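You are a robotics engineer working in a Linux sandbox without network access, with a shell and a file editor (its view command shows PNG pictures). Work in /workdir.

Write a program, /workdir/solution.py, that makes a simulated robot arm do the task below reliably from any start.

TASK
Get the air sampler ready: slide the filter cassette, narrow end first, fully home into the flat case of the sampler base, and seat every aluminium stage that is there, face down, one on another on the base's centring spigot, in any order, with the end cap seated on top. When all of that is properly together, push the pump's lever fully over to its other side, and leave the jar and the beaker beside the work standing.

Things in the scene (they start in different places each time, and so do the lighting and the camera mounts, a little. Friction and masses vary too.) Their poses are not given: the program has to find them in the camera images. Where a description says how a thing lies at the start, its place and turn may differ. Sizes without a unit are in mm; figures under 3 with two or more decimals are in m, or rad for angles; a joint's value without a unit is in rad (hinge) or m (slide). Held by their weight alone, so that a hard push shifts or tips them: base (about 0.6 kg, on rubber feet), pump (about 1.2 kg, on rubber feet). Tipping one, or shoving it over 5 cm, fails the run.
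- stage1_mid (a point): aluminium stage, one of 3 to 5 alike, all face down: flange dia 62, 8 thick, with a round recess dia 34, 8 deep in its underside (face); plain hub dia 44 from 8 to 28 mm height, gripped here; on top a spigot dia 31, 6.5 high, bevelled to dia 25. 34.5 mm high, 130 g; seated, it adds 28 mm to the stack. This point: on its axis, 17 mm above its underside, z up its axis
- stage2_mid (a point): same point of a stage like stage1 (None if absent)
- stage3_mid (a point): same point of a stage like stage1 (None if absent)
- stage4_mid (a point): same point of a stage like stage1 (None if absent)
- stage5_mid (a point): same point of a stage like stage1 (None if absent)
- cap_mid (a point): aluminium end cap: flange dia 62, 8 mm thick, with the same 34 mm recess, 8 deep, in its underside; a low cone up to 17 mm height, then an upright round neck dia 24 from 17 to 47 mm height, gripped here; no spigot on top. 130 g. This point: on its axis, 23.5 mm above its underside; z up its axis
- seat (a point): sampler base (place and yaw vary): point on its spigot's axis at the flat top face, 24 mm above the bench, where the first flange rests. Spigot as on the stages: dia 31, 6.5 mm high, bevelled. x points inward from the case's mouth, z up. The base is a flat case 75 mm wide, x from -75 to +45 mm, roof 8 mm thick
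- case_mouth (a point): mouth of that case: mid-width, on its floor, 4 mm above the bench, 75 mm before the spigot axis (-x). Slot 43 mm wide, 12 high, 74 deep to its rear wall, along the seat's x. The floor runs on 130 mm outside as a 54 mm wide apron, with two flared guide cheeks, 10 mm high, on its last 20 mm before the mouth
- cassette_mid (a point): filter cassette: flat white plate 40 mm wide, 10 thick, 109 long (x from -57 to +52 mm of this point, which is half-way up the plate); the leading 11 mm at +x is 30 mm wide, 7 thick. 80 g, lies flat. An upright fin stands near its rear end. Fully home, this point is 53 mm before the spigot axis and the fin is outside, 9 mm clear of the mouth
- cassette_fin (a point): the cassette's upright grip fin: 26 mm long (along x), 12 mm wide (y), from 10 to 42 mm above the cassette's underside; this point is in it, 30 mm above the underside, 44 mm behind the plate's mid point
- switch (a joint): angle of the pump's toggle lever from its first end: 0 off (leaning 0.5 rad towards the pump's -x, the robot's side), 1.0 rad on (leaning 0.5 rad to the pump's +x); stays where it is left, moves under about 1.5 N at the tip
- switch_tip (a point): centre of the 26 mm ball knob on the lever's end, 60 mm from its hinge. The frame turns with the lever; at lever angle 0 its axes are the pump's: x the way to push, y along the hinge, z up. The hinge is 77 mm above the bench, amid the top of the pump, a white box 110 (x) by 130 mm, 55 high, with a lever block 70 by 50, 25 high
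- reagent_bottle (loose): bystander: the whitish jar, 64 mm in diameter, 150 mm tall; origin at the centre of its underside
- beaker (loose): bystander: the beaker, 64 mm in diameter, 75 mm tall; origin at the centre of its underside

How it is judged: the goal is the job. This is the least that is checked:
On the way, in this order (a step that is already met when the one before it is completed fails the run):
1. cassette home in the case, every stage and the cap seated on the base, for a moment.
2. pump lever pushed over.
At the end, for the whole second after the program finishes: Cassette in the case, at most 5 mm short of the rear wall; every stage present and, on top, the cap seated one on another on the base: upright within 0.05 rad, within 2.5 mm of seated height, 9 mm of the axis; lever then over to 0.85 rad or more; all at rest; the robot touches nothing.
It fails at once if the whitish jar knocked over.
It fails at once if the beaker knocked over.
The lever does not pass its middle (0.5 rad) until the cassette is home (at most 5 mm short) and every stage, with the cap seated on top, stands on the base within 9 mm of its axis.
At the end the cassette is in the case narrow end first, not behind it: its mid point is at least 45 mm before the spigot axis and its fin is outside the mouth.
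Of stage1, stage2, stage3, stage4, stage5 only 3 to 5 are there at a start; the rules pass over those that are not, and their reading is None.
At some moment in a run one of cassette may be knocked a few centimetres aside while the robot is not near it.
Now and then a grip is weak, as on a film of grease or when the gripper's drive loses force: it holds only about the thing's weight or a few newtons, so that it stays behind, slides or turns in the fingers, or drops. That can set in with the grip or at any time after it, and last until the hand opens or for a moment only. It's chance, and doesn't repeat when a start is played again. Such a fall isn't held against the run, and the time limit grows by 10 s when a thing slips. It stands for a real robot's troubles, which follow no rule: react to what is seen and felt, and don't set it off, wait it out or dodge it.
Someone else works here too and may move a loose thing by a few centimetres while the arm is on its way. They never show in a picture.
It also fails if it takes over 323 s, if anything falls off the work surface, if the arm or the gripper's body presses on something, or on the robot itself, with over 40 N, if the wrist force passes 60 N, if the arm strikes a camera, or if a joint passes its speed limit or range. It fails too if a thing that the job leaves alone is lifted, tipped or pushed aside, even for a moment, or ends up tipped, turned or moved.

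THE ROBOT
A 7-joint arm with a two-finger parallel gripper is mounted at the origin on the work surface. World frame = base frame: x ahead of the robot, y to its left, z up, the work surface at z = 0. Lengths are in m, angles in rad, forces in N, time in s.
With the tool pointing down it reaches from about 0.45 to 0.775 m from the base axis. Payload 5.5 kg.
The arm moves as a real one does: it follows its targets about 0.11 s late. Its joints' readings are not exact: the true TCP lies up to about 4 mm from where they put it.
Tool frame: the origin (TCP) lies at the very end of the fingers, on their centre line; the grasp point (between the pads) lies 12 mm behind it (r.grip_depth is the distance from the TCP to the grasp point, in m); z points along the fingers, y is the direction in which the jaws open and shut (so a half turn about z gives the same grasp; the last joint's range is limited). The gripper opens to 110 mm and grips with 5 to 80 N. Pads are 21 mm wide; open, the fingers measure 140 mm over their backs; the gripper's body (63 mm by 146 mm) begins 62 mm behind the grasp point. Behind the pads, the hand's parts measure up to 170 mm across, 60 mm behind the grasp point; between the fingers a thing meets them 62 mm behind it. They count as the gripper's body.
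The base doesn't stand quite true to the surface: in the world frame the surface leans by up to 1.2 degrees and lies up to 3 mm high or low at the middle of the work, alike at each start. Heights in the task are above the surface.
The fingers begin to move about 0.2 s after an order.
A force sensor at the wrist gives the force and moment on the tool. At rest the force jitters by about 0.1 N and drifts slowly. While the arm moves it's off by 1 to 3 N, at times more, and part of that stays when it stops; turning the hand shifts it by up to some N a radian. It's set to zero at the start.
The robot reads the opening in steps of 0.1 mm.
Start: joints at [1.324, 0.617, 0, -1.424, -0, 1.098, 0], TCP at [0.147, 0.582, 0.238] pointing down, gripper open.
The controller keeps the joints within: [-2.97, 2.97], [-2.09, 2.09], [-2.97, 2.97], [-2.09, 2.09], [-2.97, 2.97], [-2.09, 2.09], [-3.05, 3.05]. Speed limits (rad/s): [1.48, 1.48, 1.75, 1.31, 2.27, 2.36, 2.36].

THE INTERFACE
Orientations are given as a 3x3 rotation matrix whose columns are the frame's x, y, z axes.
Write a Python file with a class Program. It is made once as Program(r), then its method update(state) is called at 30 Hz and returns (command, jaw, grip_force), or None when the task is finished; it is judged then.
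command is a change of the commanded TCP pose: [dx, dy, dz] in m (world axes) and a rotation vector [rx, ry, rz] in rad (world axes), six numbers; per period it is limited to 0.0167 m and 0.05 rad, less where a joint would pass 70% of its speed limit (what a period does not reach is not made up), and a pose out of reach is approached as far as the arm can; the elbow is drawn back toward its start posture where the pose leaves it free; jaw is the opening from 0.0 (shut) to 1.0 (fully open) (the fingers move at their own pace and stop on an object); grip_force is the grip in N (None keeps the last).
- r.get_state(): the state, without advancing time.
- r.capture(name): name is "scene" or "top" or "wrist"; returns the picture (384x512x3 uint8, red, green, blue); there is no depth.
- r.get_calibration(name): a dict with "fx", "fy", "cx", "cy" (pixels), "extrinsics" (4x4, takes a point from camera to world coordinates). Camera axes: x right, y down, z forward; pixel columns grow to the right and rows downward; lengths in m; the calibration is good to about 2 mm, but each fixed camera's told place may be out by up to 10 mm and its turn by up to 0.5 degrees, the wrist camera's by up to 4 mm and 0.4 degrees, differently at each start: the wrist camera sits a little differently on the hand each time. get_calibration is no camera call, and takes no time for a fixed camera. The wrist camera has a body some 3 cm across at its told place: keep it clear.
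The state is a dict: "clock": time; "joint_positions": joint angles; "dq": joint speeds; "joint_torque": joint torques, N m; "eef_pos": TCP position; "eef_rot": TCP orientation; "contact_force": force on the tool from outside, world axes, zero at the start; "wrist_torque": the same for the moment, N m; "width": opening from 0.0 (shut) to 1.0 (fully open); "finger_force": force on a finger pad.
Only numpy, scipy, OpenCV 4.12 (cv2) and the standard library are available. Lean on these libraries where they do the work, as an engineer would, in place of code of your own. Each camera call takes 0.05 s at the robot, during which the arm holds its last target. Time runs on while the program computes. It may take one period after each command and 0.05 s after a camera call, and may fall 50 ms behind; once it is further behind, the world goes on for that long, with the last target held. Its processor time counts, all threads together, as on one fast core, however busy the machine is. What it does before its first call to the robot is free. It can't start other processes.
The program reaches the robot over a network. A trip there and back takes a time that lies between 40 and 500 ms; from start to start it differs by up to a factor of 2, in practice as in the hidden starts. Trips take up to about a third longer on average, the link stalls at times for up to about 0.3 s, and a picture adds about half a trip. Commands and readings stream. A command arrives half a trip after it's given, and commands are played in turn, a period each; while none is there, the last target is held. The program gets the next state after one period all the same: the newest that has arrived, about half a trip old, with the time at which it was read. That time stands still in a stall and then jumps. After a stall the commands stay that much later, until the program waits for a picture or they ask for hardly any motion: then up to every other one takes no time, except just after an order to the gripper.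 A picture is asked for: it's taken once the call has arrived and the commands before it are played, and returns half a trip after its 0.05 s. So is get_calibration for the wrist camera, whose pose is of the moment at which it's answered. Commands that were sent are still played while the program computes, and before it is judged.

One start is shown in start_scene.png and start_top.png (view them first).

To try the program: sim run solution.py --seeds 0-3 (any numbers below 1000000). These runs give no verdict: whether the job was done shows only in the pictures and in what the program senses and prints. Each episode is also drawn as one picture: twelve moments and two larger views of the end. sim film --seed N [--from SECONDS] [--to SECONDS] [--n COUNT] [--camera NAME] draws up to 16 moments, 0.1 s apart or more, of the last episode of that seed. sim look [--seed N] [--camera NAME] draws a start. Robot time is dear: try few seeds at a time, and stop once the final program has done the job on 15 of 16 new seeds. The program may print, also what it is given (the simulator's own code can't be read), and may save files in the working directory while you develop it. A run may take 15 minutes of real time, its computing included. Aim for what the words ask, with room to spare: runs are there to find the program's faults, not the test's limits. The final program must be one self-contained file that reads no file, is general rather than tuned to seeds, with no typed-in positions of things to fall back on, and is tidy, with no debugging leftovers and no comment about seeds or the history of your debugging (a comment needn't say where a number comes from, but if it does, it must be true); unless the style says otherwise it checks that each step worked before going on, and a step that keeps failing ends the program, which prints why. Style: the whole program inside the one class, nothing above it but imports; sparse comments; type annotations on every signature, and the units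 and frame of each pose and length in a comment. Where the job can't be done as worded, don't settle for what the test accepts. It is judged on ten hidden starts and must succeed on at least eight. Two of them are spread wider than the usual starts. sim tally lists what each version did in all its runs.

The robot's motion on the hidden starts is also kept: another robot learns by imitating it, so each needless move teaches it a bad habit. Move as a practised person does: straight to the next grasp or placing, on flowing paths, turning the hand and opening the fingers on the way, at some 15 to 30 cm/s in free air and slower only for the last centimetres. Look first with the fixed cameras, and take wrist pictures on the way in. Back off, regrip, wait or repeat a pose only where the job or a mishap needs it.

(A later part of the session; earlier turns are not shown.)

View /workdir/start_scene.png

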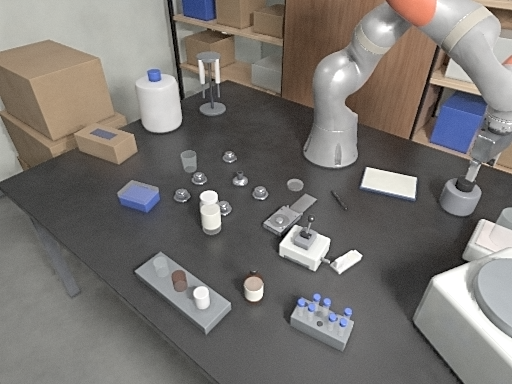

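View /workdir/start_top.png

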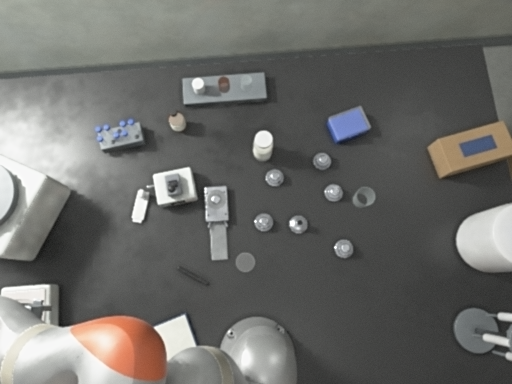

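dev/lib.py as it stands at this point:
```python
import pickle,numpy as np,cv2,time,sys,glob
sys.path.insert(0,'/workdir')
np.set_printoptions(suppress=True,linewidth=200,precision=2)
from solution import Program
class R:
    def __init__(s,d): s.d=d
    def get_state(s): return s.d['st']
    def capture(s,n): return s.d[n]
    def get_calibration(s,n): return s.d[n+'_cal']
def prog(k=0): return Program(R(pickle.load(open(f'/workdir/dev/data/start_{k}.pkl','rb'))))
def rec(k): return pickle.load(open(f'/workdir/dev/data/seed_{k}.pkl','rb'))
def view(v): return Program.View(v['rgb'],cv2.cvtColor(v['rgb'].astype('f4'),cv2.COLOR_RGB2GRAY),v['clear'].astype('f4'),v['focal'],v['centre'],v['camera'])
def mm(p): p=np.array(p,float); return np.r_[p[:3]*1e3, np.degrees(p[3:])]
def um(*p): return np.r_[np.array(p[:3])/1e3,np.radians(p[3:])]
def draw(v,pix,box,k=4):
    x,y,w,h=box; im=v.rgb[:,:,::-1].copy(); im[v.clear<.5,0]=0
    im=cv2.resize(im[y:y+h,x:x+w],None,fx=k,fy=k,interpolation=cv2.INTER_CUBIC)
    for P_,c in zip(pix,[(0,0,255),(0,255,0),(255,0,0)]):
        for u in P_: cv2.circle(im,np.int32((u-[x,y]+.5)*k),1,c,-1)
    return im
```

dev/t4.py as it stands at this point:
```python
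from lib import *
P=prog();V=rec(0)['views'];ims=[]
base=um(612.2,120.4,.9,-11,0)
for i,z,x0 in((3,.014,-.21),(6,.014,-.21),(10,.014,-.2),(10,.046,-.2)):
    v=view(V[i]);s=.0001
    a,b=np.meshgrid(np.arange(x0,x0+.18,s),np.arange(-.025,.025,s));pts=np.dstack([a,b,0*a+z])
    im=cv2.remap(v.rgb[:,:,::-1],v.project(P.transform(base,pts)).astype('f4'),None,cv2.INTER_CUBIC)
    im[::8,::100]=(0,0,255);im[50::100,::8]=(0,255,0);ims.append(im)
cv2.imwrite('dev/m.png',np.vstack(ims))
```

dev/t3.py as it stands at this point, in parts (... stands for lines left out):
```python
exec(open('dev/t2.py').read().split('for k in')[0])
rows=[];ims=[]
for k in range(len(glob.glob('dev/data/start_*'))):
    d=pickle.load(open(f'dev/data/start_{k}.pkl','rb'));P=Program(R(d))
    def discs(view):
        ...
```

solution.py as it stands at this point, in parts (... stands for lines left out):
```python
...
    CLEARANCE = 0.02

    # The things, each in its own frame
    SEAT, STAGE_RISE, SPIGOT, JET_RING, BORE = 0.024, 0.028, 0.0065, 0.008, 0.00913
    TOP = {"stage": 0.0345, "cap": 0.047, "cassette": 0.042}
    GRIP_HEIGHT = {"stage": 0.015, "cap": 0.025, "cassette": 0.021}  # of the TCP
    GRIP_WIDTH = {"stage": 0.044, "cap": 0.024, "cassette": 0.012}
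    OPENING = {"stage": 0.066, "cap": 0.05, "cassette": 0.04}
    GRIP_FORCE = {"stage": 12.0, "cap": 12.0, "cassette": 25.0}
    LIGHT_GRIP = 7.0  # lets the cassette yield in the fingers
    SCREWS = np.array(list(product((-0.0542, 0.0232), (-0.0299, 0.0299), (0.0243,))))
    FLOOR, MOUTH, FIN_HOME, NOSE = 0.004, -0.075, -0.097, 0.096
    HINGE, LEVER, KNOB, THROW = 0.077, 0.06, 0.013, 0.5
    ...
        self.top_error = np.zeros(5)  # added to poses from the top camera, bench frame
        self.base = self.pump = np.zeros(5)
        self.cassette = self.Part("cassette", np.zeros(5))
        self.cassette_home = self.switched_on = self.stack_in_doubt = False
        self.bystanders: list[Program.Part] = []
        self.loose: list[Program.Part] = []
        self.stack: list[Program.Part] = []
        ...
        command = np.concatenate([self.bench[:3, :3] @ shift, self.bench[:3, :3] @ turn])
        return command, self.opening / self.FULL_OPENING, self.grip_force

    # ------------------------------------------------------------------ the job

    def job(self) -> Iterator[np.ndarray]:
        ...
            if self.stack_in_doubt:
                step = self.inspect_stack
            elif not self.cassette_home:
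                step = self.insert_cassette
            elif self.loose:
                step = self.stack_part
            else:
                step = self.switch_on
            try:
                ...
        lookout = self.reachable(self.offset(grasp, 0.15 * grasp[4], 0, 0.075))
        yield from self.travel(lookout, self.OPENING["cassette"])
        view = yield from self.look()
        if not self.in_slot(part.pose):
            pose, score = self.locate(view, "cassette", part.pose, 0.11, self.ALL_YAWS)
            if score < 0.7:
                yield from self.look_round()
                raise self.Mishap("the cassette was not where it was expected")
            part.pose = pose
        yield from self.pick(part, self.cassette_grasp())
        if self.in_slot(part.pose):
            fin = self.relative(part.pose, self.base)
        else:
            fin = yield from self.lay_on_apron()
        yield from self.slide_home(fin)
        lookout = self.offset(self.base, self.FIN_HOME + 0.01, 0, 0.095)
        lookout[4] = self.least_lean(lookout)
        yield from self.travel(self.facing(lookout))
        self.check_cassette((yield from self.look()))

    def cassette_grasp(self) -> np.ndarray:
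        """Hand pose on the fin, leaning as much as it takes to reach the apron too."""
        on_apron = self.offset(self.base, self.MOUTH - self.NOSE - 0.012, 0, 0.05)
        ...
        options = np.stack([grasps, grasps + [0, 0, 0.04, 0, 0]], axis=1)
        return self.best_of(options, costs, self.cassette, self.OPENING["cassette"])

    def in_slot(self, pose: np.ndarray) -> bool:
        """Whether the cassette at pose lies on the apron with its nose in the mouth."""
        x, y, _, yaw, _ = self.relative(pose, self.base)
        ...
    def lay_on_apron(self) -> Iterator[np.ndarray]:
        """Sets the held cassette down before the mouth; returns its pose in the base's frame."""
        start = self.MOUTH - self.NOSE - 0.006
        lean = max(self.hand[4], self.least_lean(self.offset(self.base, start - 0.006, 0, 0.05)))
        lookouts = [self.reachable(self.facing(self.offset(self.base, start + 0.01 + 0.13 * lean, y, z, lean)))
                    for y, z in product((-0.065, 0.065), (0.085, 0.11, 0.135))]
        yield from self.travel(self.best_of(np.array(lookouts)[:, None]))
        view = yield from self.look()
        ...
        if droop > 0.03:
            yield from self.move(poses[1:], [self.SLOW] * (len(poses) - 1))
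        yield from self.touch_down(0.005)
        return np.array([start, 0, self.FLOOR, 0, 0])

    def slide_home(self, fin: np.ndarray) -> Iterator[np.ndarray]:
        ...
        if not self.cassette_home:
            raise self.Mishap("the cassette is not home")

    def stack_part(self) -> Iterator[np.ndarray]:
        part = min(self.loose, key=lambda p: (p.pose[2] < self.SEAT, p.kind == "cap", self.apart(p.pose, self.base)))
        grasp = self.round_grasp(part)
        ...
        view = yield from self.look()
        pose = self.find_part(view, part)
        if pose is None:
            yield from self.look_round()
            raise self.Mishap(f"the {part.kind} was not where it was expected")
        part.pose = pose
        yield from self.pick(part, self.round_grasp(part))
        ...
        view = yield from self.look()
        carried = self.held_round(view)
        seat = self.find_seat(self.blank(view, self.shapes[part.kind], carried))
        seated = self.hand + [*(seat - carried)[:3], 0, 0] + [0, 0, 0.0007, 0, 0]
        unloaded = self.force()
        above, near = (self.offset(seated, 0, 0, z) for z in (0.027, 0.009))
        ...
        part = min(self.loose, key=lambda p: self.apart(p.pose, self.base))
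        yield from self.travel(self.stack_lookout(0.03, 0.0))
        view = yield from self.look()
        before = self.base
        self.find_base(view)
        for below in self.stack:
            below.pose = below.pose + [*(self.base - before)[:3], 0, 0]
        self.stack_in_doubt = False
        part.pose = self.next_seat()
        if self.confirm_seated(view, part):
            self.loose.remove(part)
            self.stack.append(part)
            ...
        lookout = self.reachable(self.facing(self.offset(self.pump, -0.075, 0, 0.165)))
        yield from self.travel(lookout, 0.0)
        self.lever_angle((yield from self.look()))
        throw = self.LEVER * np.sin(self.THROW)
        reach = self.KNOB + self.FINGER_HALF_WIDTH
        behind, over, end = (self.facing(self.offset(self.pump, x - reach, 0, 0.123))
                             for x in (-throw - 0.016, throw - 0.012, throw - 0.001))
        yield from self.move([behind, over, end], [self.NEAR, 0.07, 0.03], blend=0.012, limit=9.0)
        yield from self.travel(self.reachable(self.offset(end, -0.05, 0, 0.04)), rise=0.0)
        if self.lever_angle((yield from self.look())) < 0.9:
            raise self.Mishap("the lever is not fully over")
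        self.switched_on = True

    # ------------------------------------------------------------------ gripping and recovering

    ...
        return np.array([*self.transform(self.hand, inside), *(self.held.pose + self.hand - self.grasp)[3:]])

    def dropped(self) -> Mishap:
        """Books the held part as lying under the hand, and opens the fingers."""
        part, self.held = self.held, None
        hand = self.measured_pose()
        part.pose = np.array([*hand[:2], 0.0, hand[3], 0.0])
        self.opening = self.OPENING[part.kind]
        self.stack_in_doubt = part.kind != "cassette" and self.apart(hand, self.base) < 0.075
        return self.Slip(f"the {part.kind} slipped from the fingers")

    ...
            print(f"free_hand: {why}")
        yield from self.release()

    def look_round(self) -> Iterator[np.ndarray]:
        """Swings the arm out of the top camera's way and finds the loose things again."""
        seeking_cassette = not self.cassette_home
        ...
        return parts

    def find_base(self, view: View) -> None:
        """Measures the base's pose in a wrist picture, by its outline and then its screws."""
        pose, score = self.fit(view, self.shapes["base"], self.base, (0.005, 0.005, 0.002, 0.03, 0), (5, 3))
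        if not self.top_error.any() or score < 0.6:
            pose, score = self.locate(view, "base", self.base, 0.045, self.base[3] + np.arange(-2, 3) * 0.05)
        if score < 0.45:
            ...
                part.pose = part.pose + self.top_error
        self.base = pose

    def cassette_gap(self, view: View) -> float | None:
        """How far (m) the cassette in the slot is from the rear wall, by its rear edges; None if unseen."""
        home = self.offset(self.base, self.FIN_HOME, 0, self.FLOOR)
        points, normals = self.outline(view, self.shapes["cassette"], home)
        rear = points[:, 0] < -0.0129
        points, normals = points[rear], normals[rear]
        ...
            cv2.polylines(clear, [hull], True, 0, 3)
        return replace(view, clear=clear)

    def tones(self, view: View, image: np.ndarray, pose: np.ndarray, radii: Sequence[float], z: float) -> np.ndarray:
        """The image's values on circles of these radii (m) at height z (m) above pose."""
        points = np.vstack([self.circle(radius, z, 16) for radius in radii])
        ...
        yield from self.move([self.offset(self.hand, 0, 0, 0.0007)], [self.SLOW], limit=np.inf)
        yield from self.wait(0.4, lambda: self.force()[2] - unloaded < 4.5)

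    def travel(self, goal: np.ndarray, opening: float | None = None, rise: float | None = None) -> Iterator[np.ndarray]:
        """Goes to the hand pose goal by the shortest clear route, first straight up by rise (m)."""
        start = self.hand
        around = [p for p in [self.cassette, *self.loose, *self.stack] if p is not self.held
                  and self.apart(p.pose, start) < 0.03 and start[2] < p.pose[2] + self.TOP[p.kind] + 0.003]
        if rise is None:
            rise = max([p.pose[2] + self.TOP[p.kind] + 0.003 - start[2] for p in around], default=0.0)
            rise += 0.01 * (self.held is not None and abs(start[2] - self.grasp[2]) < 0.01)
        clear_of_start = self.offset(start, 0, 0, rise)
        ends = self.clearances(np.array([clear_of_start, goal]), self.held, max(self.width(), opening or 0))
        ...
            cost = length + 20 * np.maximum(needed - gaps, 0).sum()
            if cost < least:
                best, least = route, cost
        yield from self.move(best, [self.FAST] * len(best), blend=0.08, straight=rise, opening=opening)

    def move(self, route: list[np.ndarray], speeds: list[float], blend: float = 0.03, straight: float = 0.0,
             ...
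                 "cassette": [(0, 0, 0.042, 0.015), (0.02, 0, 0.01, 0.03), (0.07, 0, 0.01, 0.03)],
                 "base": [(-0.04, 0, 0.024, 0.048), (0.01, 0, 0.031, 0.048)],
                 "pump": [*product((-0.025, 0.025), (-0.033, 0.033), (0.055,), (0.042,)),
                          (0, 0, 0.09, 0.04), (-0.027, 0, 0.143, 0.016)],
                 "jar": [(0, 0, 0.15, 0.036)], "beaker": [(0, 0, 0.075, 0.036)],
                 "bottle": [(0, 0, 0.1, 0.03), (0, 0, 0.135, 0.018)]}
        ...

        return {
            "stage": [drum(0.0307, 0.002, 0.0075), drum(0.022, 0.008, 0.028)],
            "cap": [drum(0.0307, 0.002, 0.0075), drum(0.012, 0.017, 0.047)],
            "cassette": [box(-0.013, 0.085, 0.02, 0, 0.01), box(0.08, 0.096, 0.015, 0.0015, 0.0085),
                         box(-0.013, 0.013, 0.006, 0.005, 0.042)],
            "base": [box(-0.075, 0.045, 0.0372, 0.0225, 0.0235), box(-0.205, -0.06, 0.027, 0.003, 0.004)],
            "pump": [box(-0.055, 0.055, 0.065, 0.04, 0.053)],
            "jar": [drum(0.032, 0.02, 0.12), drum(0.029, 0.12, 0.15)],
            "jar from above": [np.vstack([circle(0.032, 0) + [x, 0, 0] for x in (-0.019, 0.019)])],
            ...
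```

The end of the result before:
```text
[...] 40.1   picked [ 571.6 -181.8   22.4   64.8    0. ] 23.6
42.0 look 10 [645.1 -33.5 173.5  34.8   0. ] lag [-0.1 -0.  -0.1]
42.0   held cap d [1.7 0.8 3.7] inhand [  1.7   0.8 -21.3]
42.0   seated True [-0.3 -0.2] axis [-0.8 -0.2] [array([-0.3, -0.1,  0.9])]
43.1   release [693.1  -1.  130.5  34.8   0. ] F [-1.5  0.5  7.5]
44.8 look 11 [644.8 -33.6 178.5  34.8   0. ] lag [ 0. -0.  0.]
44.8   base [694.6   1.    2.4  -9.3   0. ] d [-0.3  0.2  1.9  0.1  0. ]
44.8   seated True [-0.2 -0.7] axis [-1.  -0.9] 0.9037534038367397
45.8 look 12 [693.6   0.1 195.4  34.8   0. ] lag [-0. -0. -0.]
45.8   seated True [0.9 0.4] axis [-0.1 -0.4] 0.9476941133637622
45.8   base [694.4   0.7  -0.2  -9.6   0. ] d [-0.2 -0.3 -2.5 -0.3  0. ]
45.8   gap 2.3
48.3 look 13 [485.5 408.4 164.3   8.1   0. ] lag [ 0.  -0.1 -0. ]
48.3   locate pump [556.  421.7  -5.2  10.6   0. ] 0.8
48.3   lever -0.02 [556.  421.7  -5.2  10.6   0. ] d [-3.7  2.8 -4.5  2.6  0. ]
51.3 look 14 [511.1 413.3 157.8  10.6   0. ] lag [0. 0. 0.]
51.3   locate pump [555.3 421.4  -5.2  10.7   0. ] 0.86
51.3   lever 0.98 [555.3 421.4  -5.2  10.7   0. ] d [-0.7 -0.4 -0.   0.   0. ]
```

```bash
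cd /workdir; cat > dev/plot.py <<'E'
from lib import *
rows=[]
for k in sys.argv[1:]:
    L=np.array(rec(k)['log']);t=L[:,0];W=2000;im=np.full((330,W,3),255,'u1');T=max(t[-1],60)
    def pl(y,y0,sc,c): cv2.polylines(im,[np.int32(np.c_[t/T*W,y0-y*sc])],False,c)
    v=np.r_[0,np.linalg.norm(np.diff(L[:,1:4],axis=0),axis=1)*30]
    for s in range(0,int(T),5): cv2.line(im,(int(s/T*W),0),(int(s/T*W),330),(220,220,220));cv2.putText(im,str(s),(int(s/T*W),328),0,.4,(0,0,0))
    pl(v,100,300,(0,0,0));pl(L[:,3],100,300,(0,160,0));pl(L[:,14],170,500,(200,0,200));pl(L[:,15],170,2,(0,150,200))
    for j,c in enumerate([(0,0,255),(0,160,0),(255,0,0)]): pl(L[:,11+j],280,4,c)
    cv2.putText(im,k,(5,20),0,.7,(0,0,0));rows.append(im)
    print(k,'max|q|',np.abs(L[:,18:25]).max(0),'max cpu',L[:,17].max().round(2))
cv2.imwrite('/workdir/dev/p.png',np.vstack(rows))
E
python3 dev/plot.py 1 2 3 4; cat > dev/t4.py <<'E'
from lib import *
import re
P=prog();ims=[]
for k in range(5):
    r=rec(k);V=r['views'];base=V[3]['base']
    for i in(1,2,4):
        v=view(V[i]);px,st=P.spots(v,.0019/v.pixel_size(.024));px=px[st>.08]
        q=(v.cast(px,base[2]+.0243-.0003)-base[:3])@P.rotation(base)
        d=np.linalg.norm(q[:,None]-P.SCREWS,axis=2);j=d.argmin(0)
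        print(k,i,[tuple((q[a,:2]*1e3).round(1).tolist()) for a,b in zip(j,d.min(0)) if b<.003], st[st>.08][j].round(2))
    v=view(V[1]);ims.append(draw(v,[],(170,0,260,300),1.5))
cv2.imwrite('dev/m.png',np.hstack(ims))
E
python3 dev/t4.py; sim film --seed 3 --from 55 --to 63 --n 8
```

View /workdir/dev/p.png

View /workdir/dev/m.png

```text
1 max|q| [1.32 1.1  0.39 2.08 0.49 1.1  2.35] max cpu 0.86
2 max|q| [1.32 1.   0.39 2.04 0.4  1.14 1.84] max cpu 0.72
3 max|q| [1.32 1.02 0.32 2.08 0.32 1.2  2.03] max cpu 0.78
4 max|q| [1.32 1.17 0.47 2.03 0.47 1.22 2.78] max cpu 0.86
0 1 [(-54.7, -29.8), (-54.0, 29.6)] [0.48 0.56 0.48 0.56]
0 2 [(-54.4, -29.8), (-54.2, 29.8), (23.4, -30.0), (23.1, 30.0)] [0.46 0.47 0.49 0.47]
0 4 [(-54.8, 29.8), (22.8, -29.9), (22.4, 29.9)] [0.35 0.48 0.48 0.48]
1 1 [(-54.9, -29.8), (-54.5, 29.5)] [0.22 0.27 0.22 0.27]
1 2 [(-54.5, -29.9), (-54.1, 29.9), (23.5, -30.0), (23.1, 30.0)] [0.29 0.32 0.24 0.22]
1 4 [(-55.2, -30.1), (-54.8, 29.7), (22.7, -30.1), (22.3, 29.7)] [0.33 0.27 0.3  0.24]
2 1 [(-54.4, -30.8), (-54.2, 29.2)] [0.48 0.49 0.48 0.49]
2 2 [(-54.4, -29.9), (-54.1, 29.9), (23.6, -30.0), (23.0, 29.9)] [0.49 0.52 0.51 0.44]
2 4 [(-53.9, -29.0), (-54.0, 30.5), (23.7, -29.1), (23.1, 31.0)] [0.47 0.49 0.45 0.43]
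3 1 [(-54.5, -30.3), (-54.1, 29.3)] [0.41 0.46 0.41 0.46]
3 2 [(-54.4, -29.9), (-54.1, 29.9), (23.5, -30.0), (23.1, 29.9)] [0.4  0.42 0.44 0.46]
3 4 [(-54.6, -29.9), (-54.5, 29.7), (23.1, -30.0), (22.5, 29.9)] [0.39 0.44 0.44 0.49]
4 1 [(-54.5, -30.2), (-53.9, 29.3)] [0.39 0.43 0.39 0.43]
4 2 [(-54.4, -29.9), (-54.1, 29.9), (23.5, -30.0), (23.1, 29.9)] [0.44 0.4  0.45 0.4 ]
4 4 [(-54.4, 29.8), (23.2, -29.9), (22.7, 30.0)] [0.16 0.42 0.39 0.39]
picture: /workdir/pics/part_0_3.png
```

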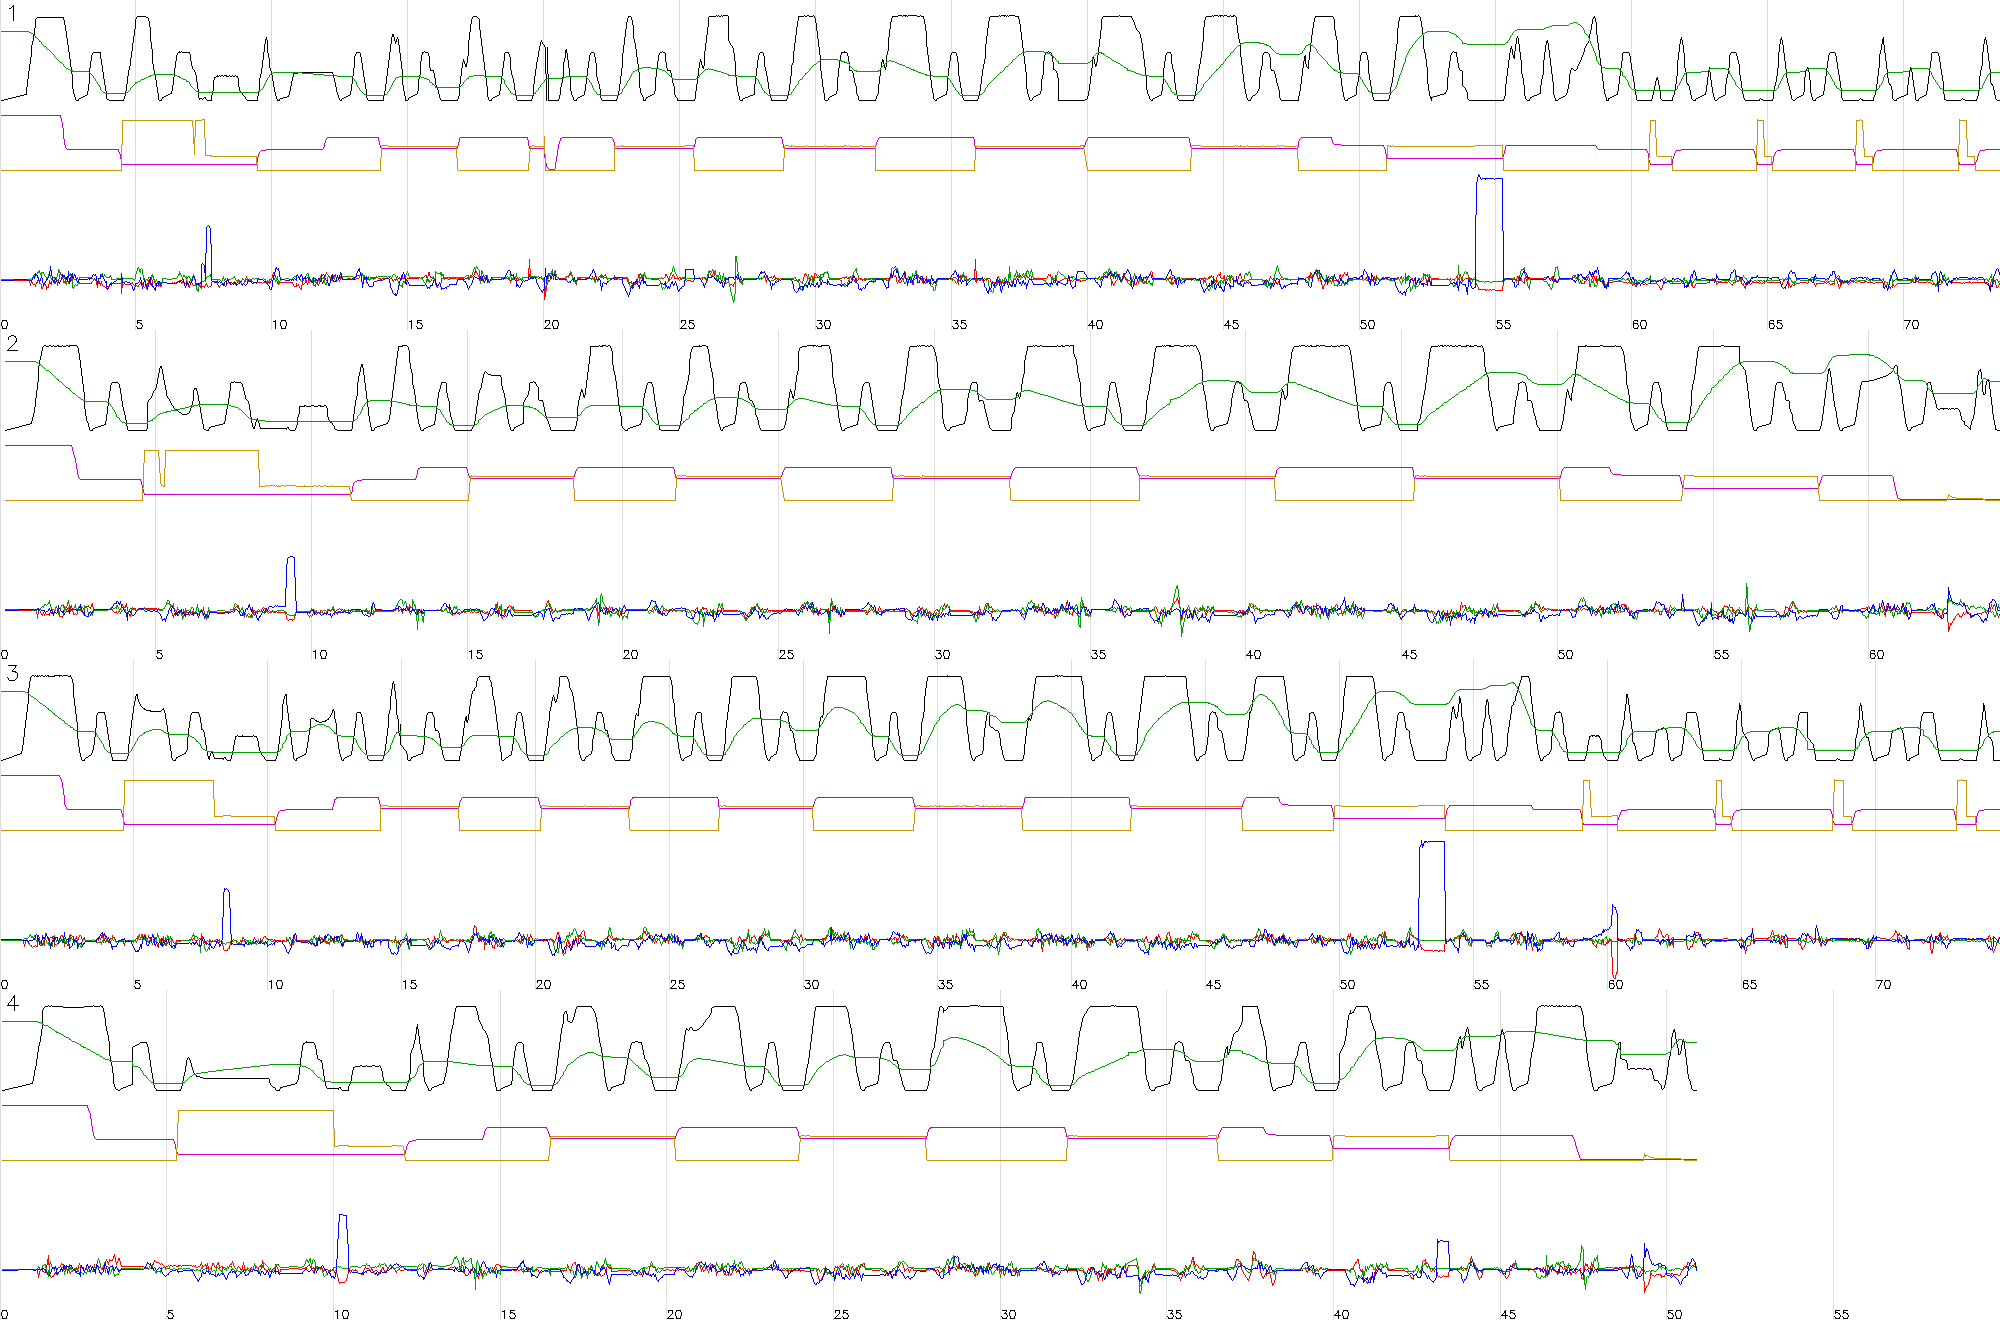

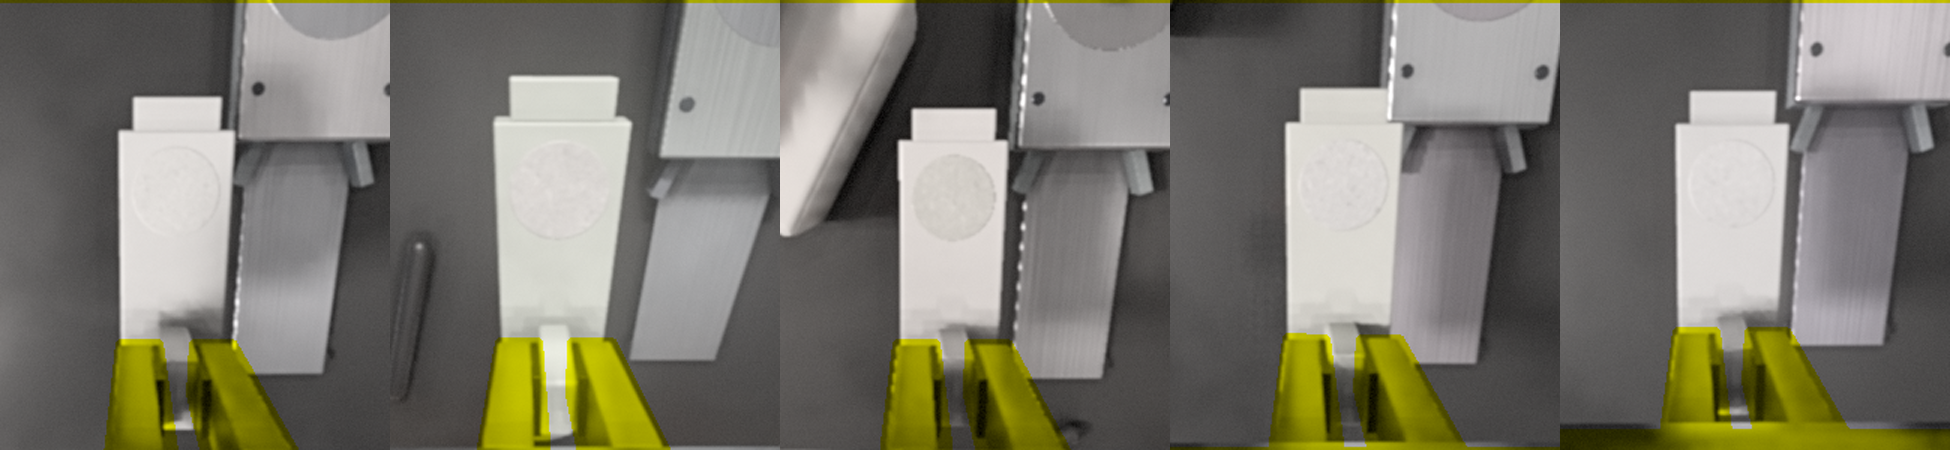

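```bash
cd /workdir; cat > dev/ed.py <<'E'
s=open('/workdir/solution.py').read()
def rp(a,b):
    global s
    assert s.count(a)==1,(s.count(a),a)
    s=s.replace(a,b)
def between(a,b,new):
    global s
    i=s.index(a);j=s.index(b,i);s=s[:i]+new+s[j:]
def save(): open('/workdir/solution.py','w').write(s)
E
cat > dev/e1.py <<'E'
exec(open('/workdir/dev/ed.py').read())
rp("0.008, 0.00913","0.008, 0.00925")
rp("np.array(list(product((-0.0542, 0.0232), (-0.0299, 0.0299), (0.0243,))))","np.array([[-0.0544, -0.0298, 0.024], [-0.0541, 0.0298, 0.024],\n                       [0.0235, -0.03, 0.024], [0.0231, 0.03, 0.024]])")
rp('"cap": [drum(0.0307, 0.002, 0.0075)','"cap": [drum(0.0304, 0.002, 0.0075)')
rp("box(-0.055, 0.055, 0.065, 0.04, 0.053)","box(-0.054, 0.054, 0.0638, 0.04, 0.053)")
rp("self.cassette_home = self.switched_on = self.stack_in_doubt = False","self.cassette_home = self.stack_in_doubt = self.cap_checked = self.switched_on = False")
rp('''                step = self.insert_cassette
            elif self.loose:
                step = self.stack_part
''','''                step = self.push_cassette if self.in_slot() else self.insert_cassette
            elif self.loose:
                step = self.stack_part
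            elif not self.cap_checked:
                step = self.check_cap
''')
between("        if not self.in_slot(part.pose):","    def cassette_grasp",'''        pose, score = self.locate(view, "cassette", part.pose, 0.11, self.ALL_YAWS)
        if score < 0.65:
            yield from self.look_round(part)
            raise self.Mishap("the cassette was not where it was expected")
        part.pose = pose
        if self.in_slot():
            return
        yield from self.pick(part, self.cassette_grasp())
        start = self.MOUTH - self.NOSE - 0.006
        yield from self.lay_on_apron(start)
        if self.stack:  # it stands where the wrist camera would end up
            yield from self.slide(start, self.FIN_HOME - 0.05)
            return
        yield from self.slide(start, self.FIN_HOME - 0.0003)
        yield from self.check_cassette()

''')
between("    def in_slot(","        lean = max(self.hand[4]",'''    def in_slot(self) -> bool:
        """Whether the cassette lies on the apron with its nose in or at the mouth."""
        x, y, z, yaw, _ = self.relative(self.cassette.pose, self.base)
        return (abs(y) < 0.005 and abs(yaw) < 0.08 and z < 0.012
                and self.MOUTH - self.NOSE - 0.002 < x < self.FIN_HOME + 0.01)

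    def lay_on_apron(self, start: float) -> Iterator[np.ndarray]:
        """Sets the held cassette down with its fin at x = start (m) in the base's frame."""
''')
rp("product((-0.065, 0.065),","product((-0.072, 0.072),")
between("        return np.array([start, 0, self.FLOOR, 0, 0])","    def stack_part",'''
    def slide(self, start: float, stop: float) -> Iterator[np.ndarray]:
        """Slides the held cassette's fin from x = start to stop (m, the base's frame) and lets go."""
        push = self.offset(self.base, stop - start, 0, 0) - self.base
        self.cassette.pose = self.offset(self.base, stop, 0, self.FLOOR)
        try:
            yield from self.move([self.hand + 0.9 * push, self.hand + push], [0.08, 0.025], limit=9.0)
        except self.Mishap as why:
            print(f"slide: {why}")
            yield from self.move([self.offset(self.measured_pose(), -0.002, 0, 0)], [self.SLOW], limit=np.inf)
        yield from self.release()

    def push_cassette(self) -> Iterator[np.ndarray]:
        """Pushes a cassette that sticks out of the slot home with the shut fingers."""
        def pusher(x: float, backwards: bool) -> np.ndarray:
            """Hand pose that touches the rear of the fin when that is at x (m, the base's frame)."""
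            pose = self.offset(self.base, x - 0.013 - self.FINGER_HALF_WIDTH, 0, self.FLOOR + 0.02)
            lean = self.least_lean(self.offset(pose, -0.008, 0, 0.03))
            turned = self.facing(pose + [0, 0, 0, np.pi * backwards, -lean if backwards else lean])
            skew = abs(np.sin(turned[3] - pose[3]))
            return turned + self.offset(pose, -0.007 * skew - 0.022 * np.tan(lean), 0, 0) - pose

        start = self.relative(self.cassette.pose, self.base)[0] - 0.012
        stops = np.linspace(start, self.FIN_HOME - 0.0003, 5)
        routes = np.array([[pusher(x, backwards) for x in stops] for backwards in (False, True)])
        routes[:, :, 3] = routes[:, -1:, 3]
        clear = self.clearances(routes[0], self.cassette, 0.0)[:, self.obstacles(self.cassette)[:, 2] > 0.05]
        route = routes[int(clear.min() < 0.01)]
        above = self.reachable(self.offset(route[0], 0, 0, 0.04))
        yield from self.travel(above, 0.0, then=[route[0]])
        yield from self.move(list(route[1:]), [self.SLOW] * 3 + [0.03], limit=9.0)
        self.cassette.pose = self.offset(self.base, self.FIN_HOME, 0, self.FLOOR)
        yield from self.move([self.reachable(route[-1] + 0.006 / (stops[-1] - stops[-2]) * (route[-2] - route[-1]))],
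                             [self.SLOW], limit=np.inf)
        if self.stack:
            self.cassette_home = True  # checked again before the lever is pushed
        else:
            yield from self.check_cassette()

    def check_cassette(self) -> Iterator[np.ndarray]:
        lookout = self.offset(self.base, self.FIN_HOME + 0.01, 0, 0.095)
        lookout[4] = self.least_lean(lookout)
        yield from self.travel(self.facing(lookout), self.OPENING["cassette"])
        view = yield from self.look()
        self.find_base(view)
        gap = self.cassette_gap(view, self.base)
        self.note_gap(0.085 if gap is None else gap, 0.0025)

    def watch_cassette(self, view: View) -> None:
        """Checks that the cassette is still home, in this wrist View or else with the top camera."""
        gap = self.sight_cassette(view, self.base)
        if gap is None:
            gap = self.sight_cassette(self.top_view(), self.base - self.top_error)
        if gap is not None:
            self.note_gap(gap, 0.0035)

    def note_gap(self, gap: float, allowed: float) -> None:
        """Books the cassette as gap (m) short of the rear wall."""
        self.cassette.pose = self.offset(self.base, self.FIN_HOME - gap, 0, self.FLOOR)
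        self.cassette_home = gap < allowed
        if not self.cassette_home:
            raise self.Mishap(f"the cassette is {1000 * gap:.0f} mm short of home")

''')
rp("            yield from self.look_round()\n            raise self.Mishap(f\"the {part.kind}","            yield from self.look_round(part)\n            raise self.Mishap(f\"the {part.kind}")
rp("+ [0, 0, 0.0007, 0, 0]","+ [0, 0, self.LET_GO[part.kind], 0, 0]")
rp("    LIGHT_GRIP =",'    LET_GO = {"stage": 0.0009, "cap": 0.0014}  # height above the seat at which the fingers open\n    LIGHT_GRIP =')
between("        before = self.base\n","        self.stack_in_doubt = False\n        part.pose = self.next",'''        before = self.base
        self.find_base(view)
        if self.apart(self.base, before) < 0.003:
            self.base = before
        for below in self.stack:
            below.pose = below.pose + [*(self.base - before)[:3], 0, 0]
''')
between("        yield from self.look_round()\n\n    def switch_on","        throw = self.LEVER",'''        yield from self.look_round(part)

    def check_cap(self) -> Iterator[np.ndarray]:
        cap = self.stack[-1]
        yield from self.travel(np.array([*cap.pose[:2], cap.pose[2] + 0.075, self.hand[3], 0]))
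        view = yield from self.look()
        if not self.confirm_seated(view, cap):
            self.loose.append(self.stack.pop())
            self.stack_in_doubt = True
            raise self.Mishap("the cap does not look seated")
        self.cap_checked = True
        self.watch_cassette(view)

    def switch_on(self) -> Iterator[np.ndarray]:
        yield from self.travel(self.reachable(self.facing(self.offset(self.pump, -0.075, 0, 0.16))), 0.0)
        view = yield from self.look()
        angle = self.lever_angle(view)
        self.watch_cassette(view)
        if angle < 0.9:
            yield from self.push_lever()
            view = yield from self.look()
            if self.lever_angle(view) < 0.9:
                raise self.Mishap("the lever is not fully over")
            self.watch_cassette(view)
        self.switched_on = True

    def push_lever(self) -> Iterator[np.ndarray]:
''')
between("        yield from self.travel(self.reachable(self.offset(end, -0.05","    # -----------------",'''        yield from self.move([self.offset(end, -0.015, 0, 0), self.offset(end, -0.04, 0, 0.037)], [self.NEAR] * 2)

''')
rp("part.pose = np.array([*hand[:2], 0.0, hand[3], 0.0])","part.pose = np.array([*(hand + self.hand)[:2] / 2, 0.0, hand[3], 0.0])")
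rp('"""Books the held part as lying under the hand, and opens the fingers."""','"""Books the held part as lying a little along the hand\'s way, and opens the fingers."""')
rp("self.apart(hand, self.base) < 0.075","self.apart(part.pose, self.base) < 0.07")
between("    def look_round(","    # -----------------",'''    def look_round(self, part: Part) -> Iterator[np.ndarray]:
        """Swings the arm out of the top camera's way and finds a lost part again."""
        bearing = np.arctan2(self.base[1], self.base[0]) + (-0.6 if part is self.cassette else 0.6)
        aside = np.array([0.5 * np.cos(bearing), 0.5 * np.sin(bearing), 0.24, self.hand[3], 0.0])
        yield from self.travel(self.facing(aside))
        yield from self.wait(0.15)
        view = self.top_view()
        if part is self.cassette:
            part.pose = self.require(view, "cassette", self.ALL_YAWS) + self.top_error
            return
        known = [p.pose for p in self.loose + self.stack if p is not part] + [self.base]
        found = [p.pose for p in self.discs(view)
                 if p.kind == part.kind and all(self.apart(p.pose, pose) > 0.04 for pose in known)]
        if not found:
            raise self.Failure(f"a {part.kind} is no longer standing face down within reach")
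        part.pose = min(found, key=lambda pose: self.apart(pose, part.pose))

''')
rp('''then its screws."""
''','''then its screws."""
        view = self.blank_stack(view, self.base)
''')
between("    def cassette_gap(","        points, normals = self.outline(view, self.shapes[\"cassette\"], home)",'''    def sight_cassette(self, view: View, base: np.ndarray) -> float | None:
        """The cassette's gap (m) in a picture that shows the base near this pose; None if it is hidden."""
        view = self.blank(self.blank_stack(view, base), self.shapes["pump"], self.pump + base - self.base)
        apron = self.box(-0.2, -0.11, 0.015, self.FLOOR, 0.014)
        if view.sample(view.clear, view.project(self.transform(base, apron))).min() < 0.5:
            return None
        base, score = self.fit(view, self.shapes["base"], base, (0.004, 0.004, 0.0003, 0.005, 0), (4, 2))
        return self.cassette_gap(view, base) if score > 0.6 else None

    def cassette_gap(self, view: View, base: np.ndarray) -> float | None:
        """How far (m) the cassette in the base at this pose is from the rear wall; None if unseen."""
        home = self.offset(base, self.FIN_HOME, 0, self.FLOOR)
''')
rp('''    def tones(''','''    def blank_stack(self, view: View, base: np.ndarray) -> View:
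        """The view without the stack, for the base at this pose."""
        for part in self.stack:
            view = self.blank(view, self.shapes[part.kind], part.pose + base - self.base)
        return view

    def tones(''')
rp('''    def travel(self, goal: np.ndarray, opening: float | None = None, rise: float | None = None) -> Iterator[np.ndarray]:
        """Goes to the hand pose goal by the shortest clear route, first straight up by rise (m)."""''','''    def travel(self, goal: np.ndarray, opening: float | None = None,
               then: Sequence[np.ndarray] = ()) -> Iterator[np.ndarray]:
        """Goes to the hand pose goal by the shortest clear route, and on through the poses in then.

        It first rises off whatever is between the fingers, and sets their opening (m) on the way.
        """''')
rp('''        if rise is None:
            rise = max([p.pose[2] + self.TOP[p.kind] + 0.003 - start[2] for p in around], default=0.0)
            rise += 0.01''','''        rise = max([p.pose[2] + self.TOP[p.kind] + 0.003 - start[2] for p in around], default=0.0)
        rise += 0.01''')
rp("self.apart(p.pose, start) < 0.03 and","self.apart(p.pose, start) < 0.04 and")
rp("        yield from self.move(best, [self.FAST] * len(best), blend=0.08, straight=rise, opening=opening)","        speeds = [self.FAST] * len(best) + [0.1] * len(then)\n        yield from self.move([*best, *then], speeds, blend=0.08, straight=rise, opening=opening)")
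rp("(-0.027, 0, 0.143, 0.016)]","(-0.027, 0, 0.143, 0.016), (0.027, 0, 0.143, 0.016)]")
save()
E
python3 dev/e1.py
python3 - <<'E'
s=open('/workdir/dev/wrap.txt').read()
s=s.replace("def cassette_gap(s,v):\n        g=super().cassette_gap(v);","def cassette_gap(s,v,b):\n        g=super().cassette_gap(v,b);")
s+='''    def top_view(s):
        v=super().top_view()
        s.rec['views'].append(dict(t=s.state['clock'],rgb=v.rgb,clear=v.clear.astype('u1'),focal=v.focal,centre=v.centre,camera=v.camera,hand=s.hand.copy(),base=s.base-s.top_error,pump=s.pump.copy(),top=1))
        s.say('top',len(s.rec['views'])-1); return v
'''
open('/workdir/dev/wrap.txt','w').write(s)
E
cat > dev/t3.py <<'E'
from lib import *
rows=[]
for k in range(len(glob.glob('dev/data/start_*'))):
    P=prog(k);old=P.discs
    def discs(view):
        for i,(pose,score) in enumerate(P.candidates(view,"stage",P.WORK_CENTRE,P.WORK_RADIUS,[0.0],11)):
            metal=P.tones(view,view.grey,pose,(0.008,0.014,0.02,0.025),0.01);bench=np.median(P.tones(view,view.grey,pose,(0.04,),0.0))
            if score>.5 and pose[1]<0.05 and np.hypot(*pose[:2])>.39: rows.append((k,i,*pose[:2],score,metal.mean()/bench,metal.std()/metal.mean()))
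        return old(view)
    P.discs=discs
    try:P.read_scene()
    except P.Failure as e: print(k,e)
    print(k,[e for e in []],end='\r')
A=np.array(rows);A=A[np.argsort(A[:,4])];print(A[(A[:,4]>.66)&(A[:,4]<.915)])
E
OMP_NUM_THREADS=1 python3 dev/t3.py
```

```text
0 []1 []2 []3 []4 []5 []6 []7 []8 []9 []10 []11 []12 []13 []14 []15 []16 []17 []18 []19 []20 []21 []22 found 2 stages and 1 caps
22 []23 []24 []25 []26 []27 []28 []29 []30 []31 []32 []33 []34 []35 []36 []37 []38 []39 []40 []41 []42 []43 []44 []45 []46 []47 []48 []49 []50 []51 []52 []53 []54 []55 []56 []57 []58 []59 []60 []61 []62 []63 [][[22.    3.    0.41 -0.1   0.76  2.67  0.1 ]
 [60.    1.    0.39 -0.19  0.83  2.64  0.09]
 [25.    5.    0.56 -0.35  0.84  2.09  0.32]
 [14.    4.    0.66 -0.26  0.85  1.78  0.33]
 [ 5.    2.    0.57 -0.31  0.86  2.53  0.14]
 [16.    4.    0.61 -0.18  0.86  2.03  0.36]
 [62.    3.    0.64 -0.16  0.87  2.71  0.09]
 [39.    2.    0.4  -0.37  0.87  2.61  0.14]
 [32.    3.    0.61 -0.01  0.88  2.69  0.13]
 [11.    1.    0.35 -0.3   0.88  2.43  0.11]
 [57.    2.    0.54 -0.2   0.88  2.63  0.13]
 [29.    0.    0.55 -0.44  0.89  2.2   0.14]
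 [38.    2.    0.45 -0.22  0.89  2.31  0.29]
 [27.    1.    0.5  -0.21  0.89  2.85  0.16]
 [27.    2.    0.38 -0.36  0.89  2.31  0.33]
 [37.    3.    0.41 -0.16  0.89  2.    0.32]
 [42.    1.    0.54 -0.16  0.9   2.48  0.11]
 [36.    3.    0.44 -0.16  0.9   2.31  0.13]
 [18.    5.    0.44 -0.09  0.9   2.    0.31]
 [14.    5.    0.53 -0.18  0.9   2.1   0.19]
 [39.    3.    0.53 -0.15  0.9   2.46  0.13]
 [36.    2.    0.4  -0.31  0.9   2.22  0.31]
 [ 1.    1.    0.45 -0.47  0.9   2.42  0.14]
 [33.    4.    0.4  -0.33  0.9   2.13  0.27]
 [60.    0.    0.37 -0.33  0.9   2.71  0.1 ]
 [10.    4.    0.58 -0.3   0.9   2.25  0.29]
 [29.    3.    0.42 -0.34  0.91  2.33  0.14]
 [13.    1.    0.48 -0.29  0.91  2.42  0.1 ]
 [25.    1.    0.42 -0.32  0.91  2.14  0.13]
 [48.    4.    0.61 -0.29  0.91  2.38  0.12]
 [26.    0.    0.6  -0.27  0.91  2.85  0.12]
 [ 7.    5.    0.6  -0.22  0.91  2.24  0.11]
 [27.    0.    0.5  -0.31  0.91  2.79  0.14]
 [63.    5.    0.48 -0.24  0.91  2.18  0.08]]
```

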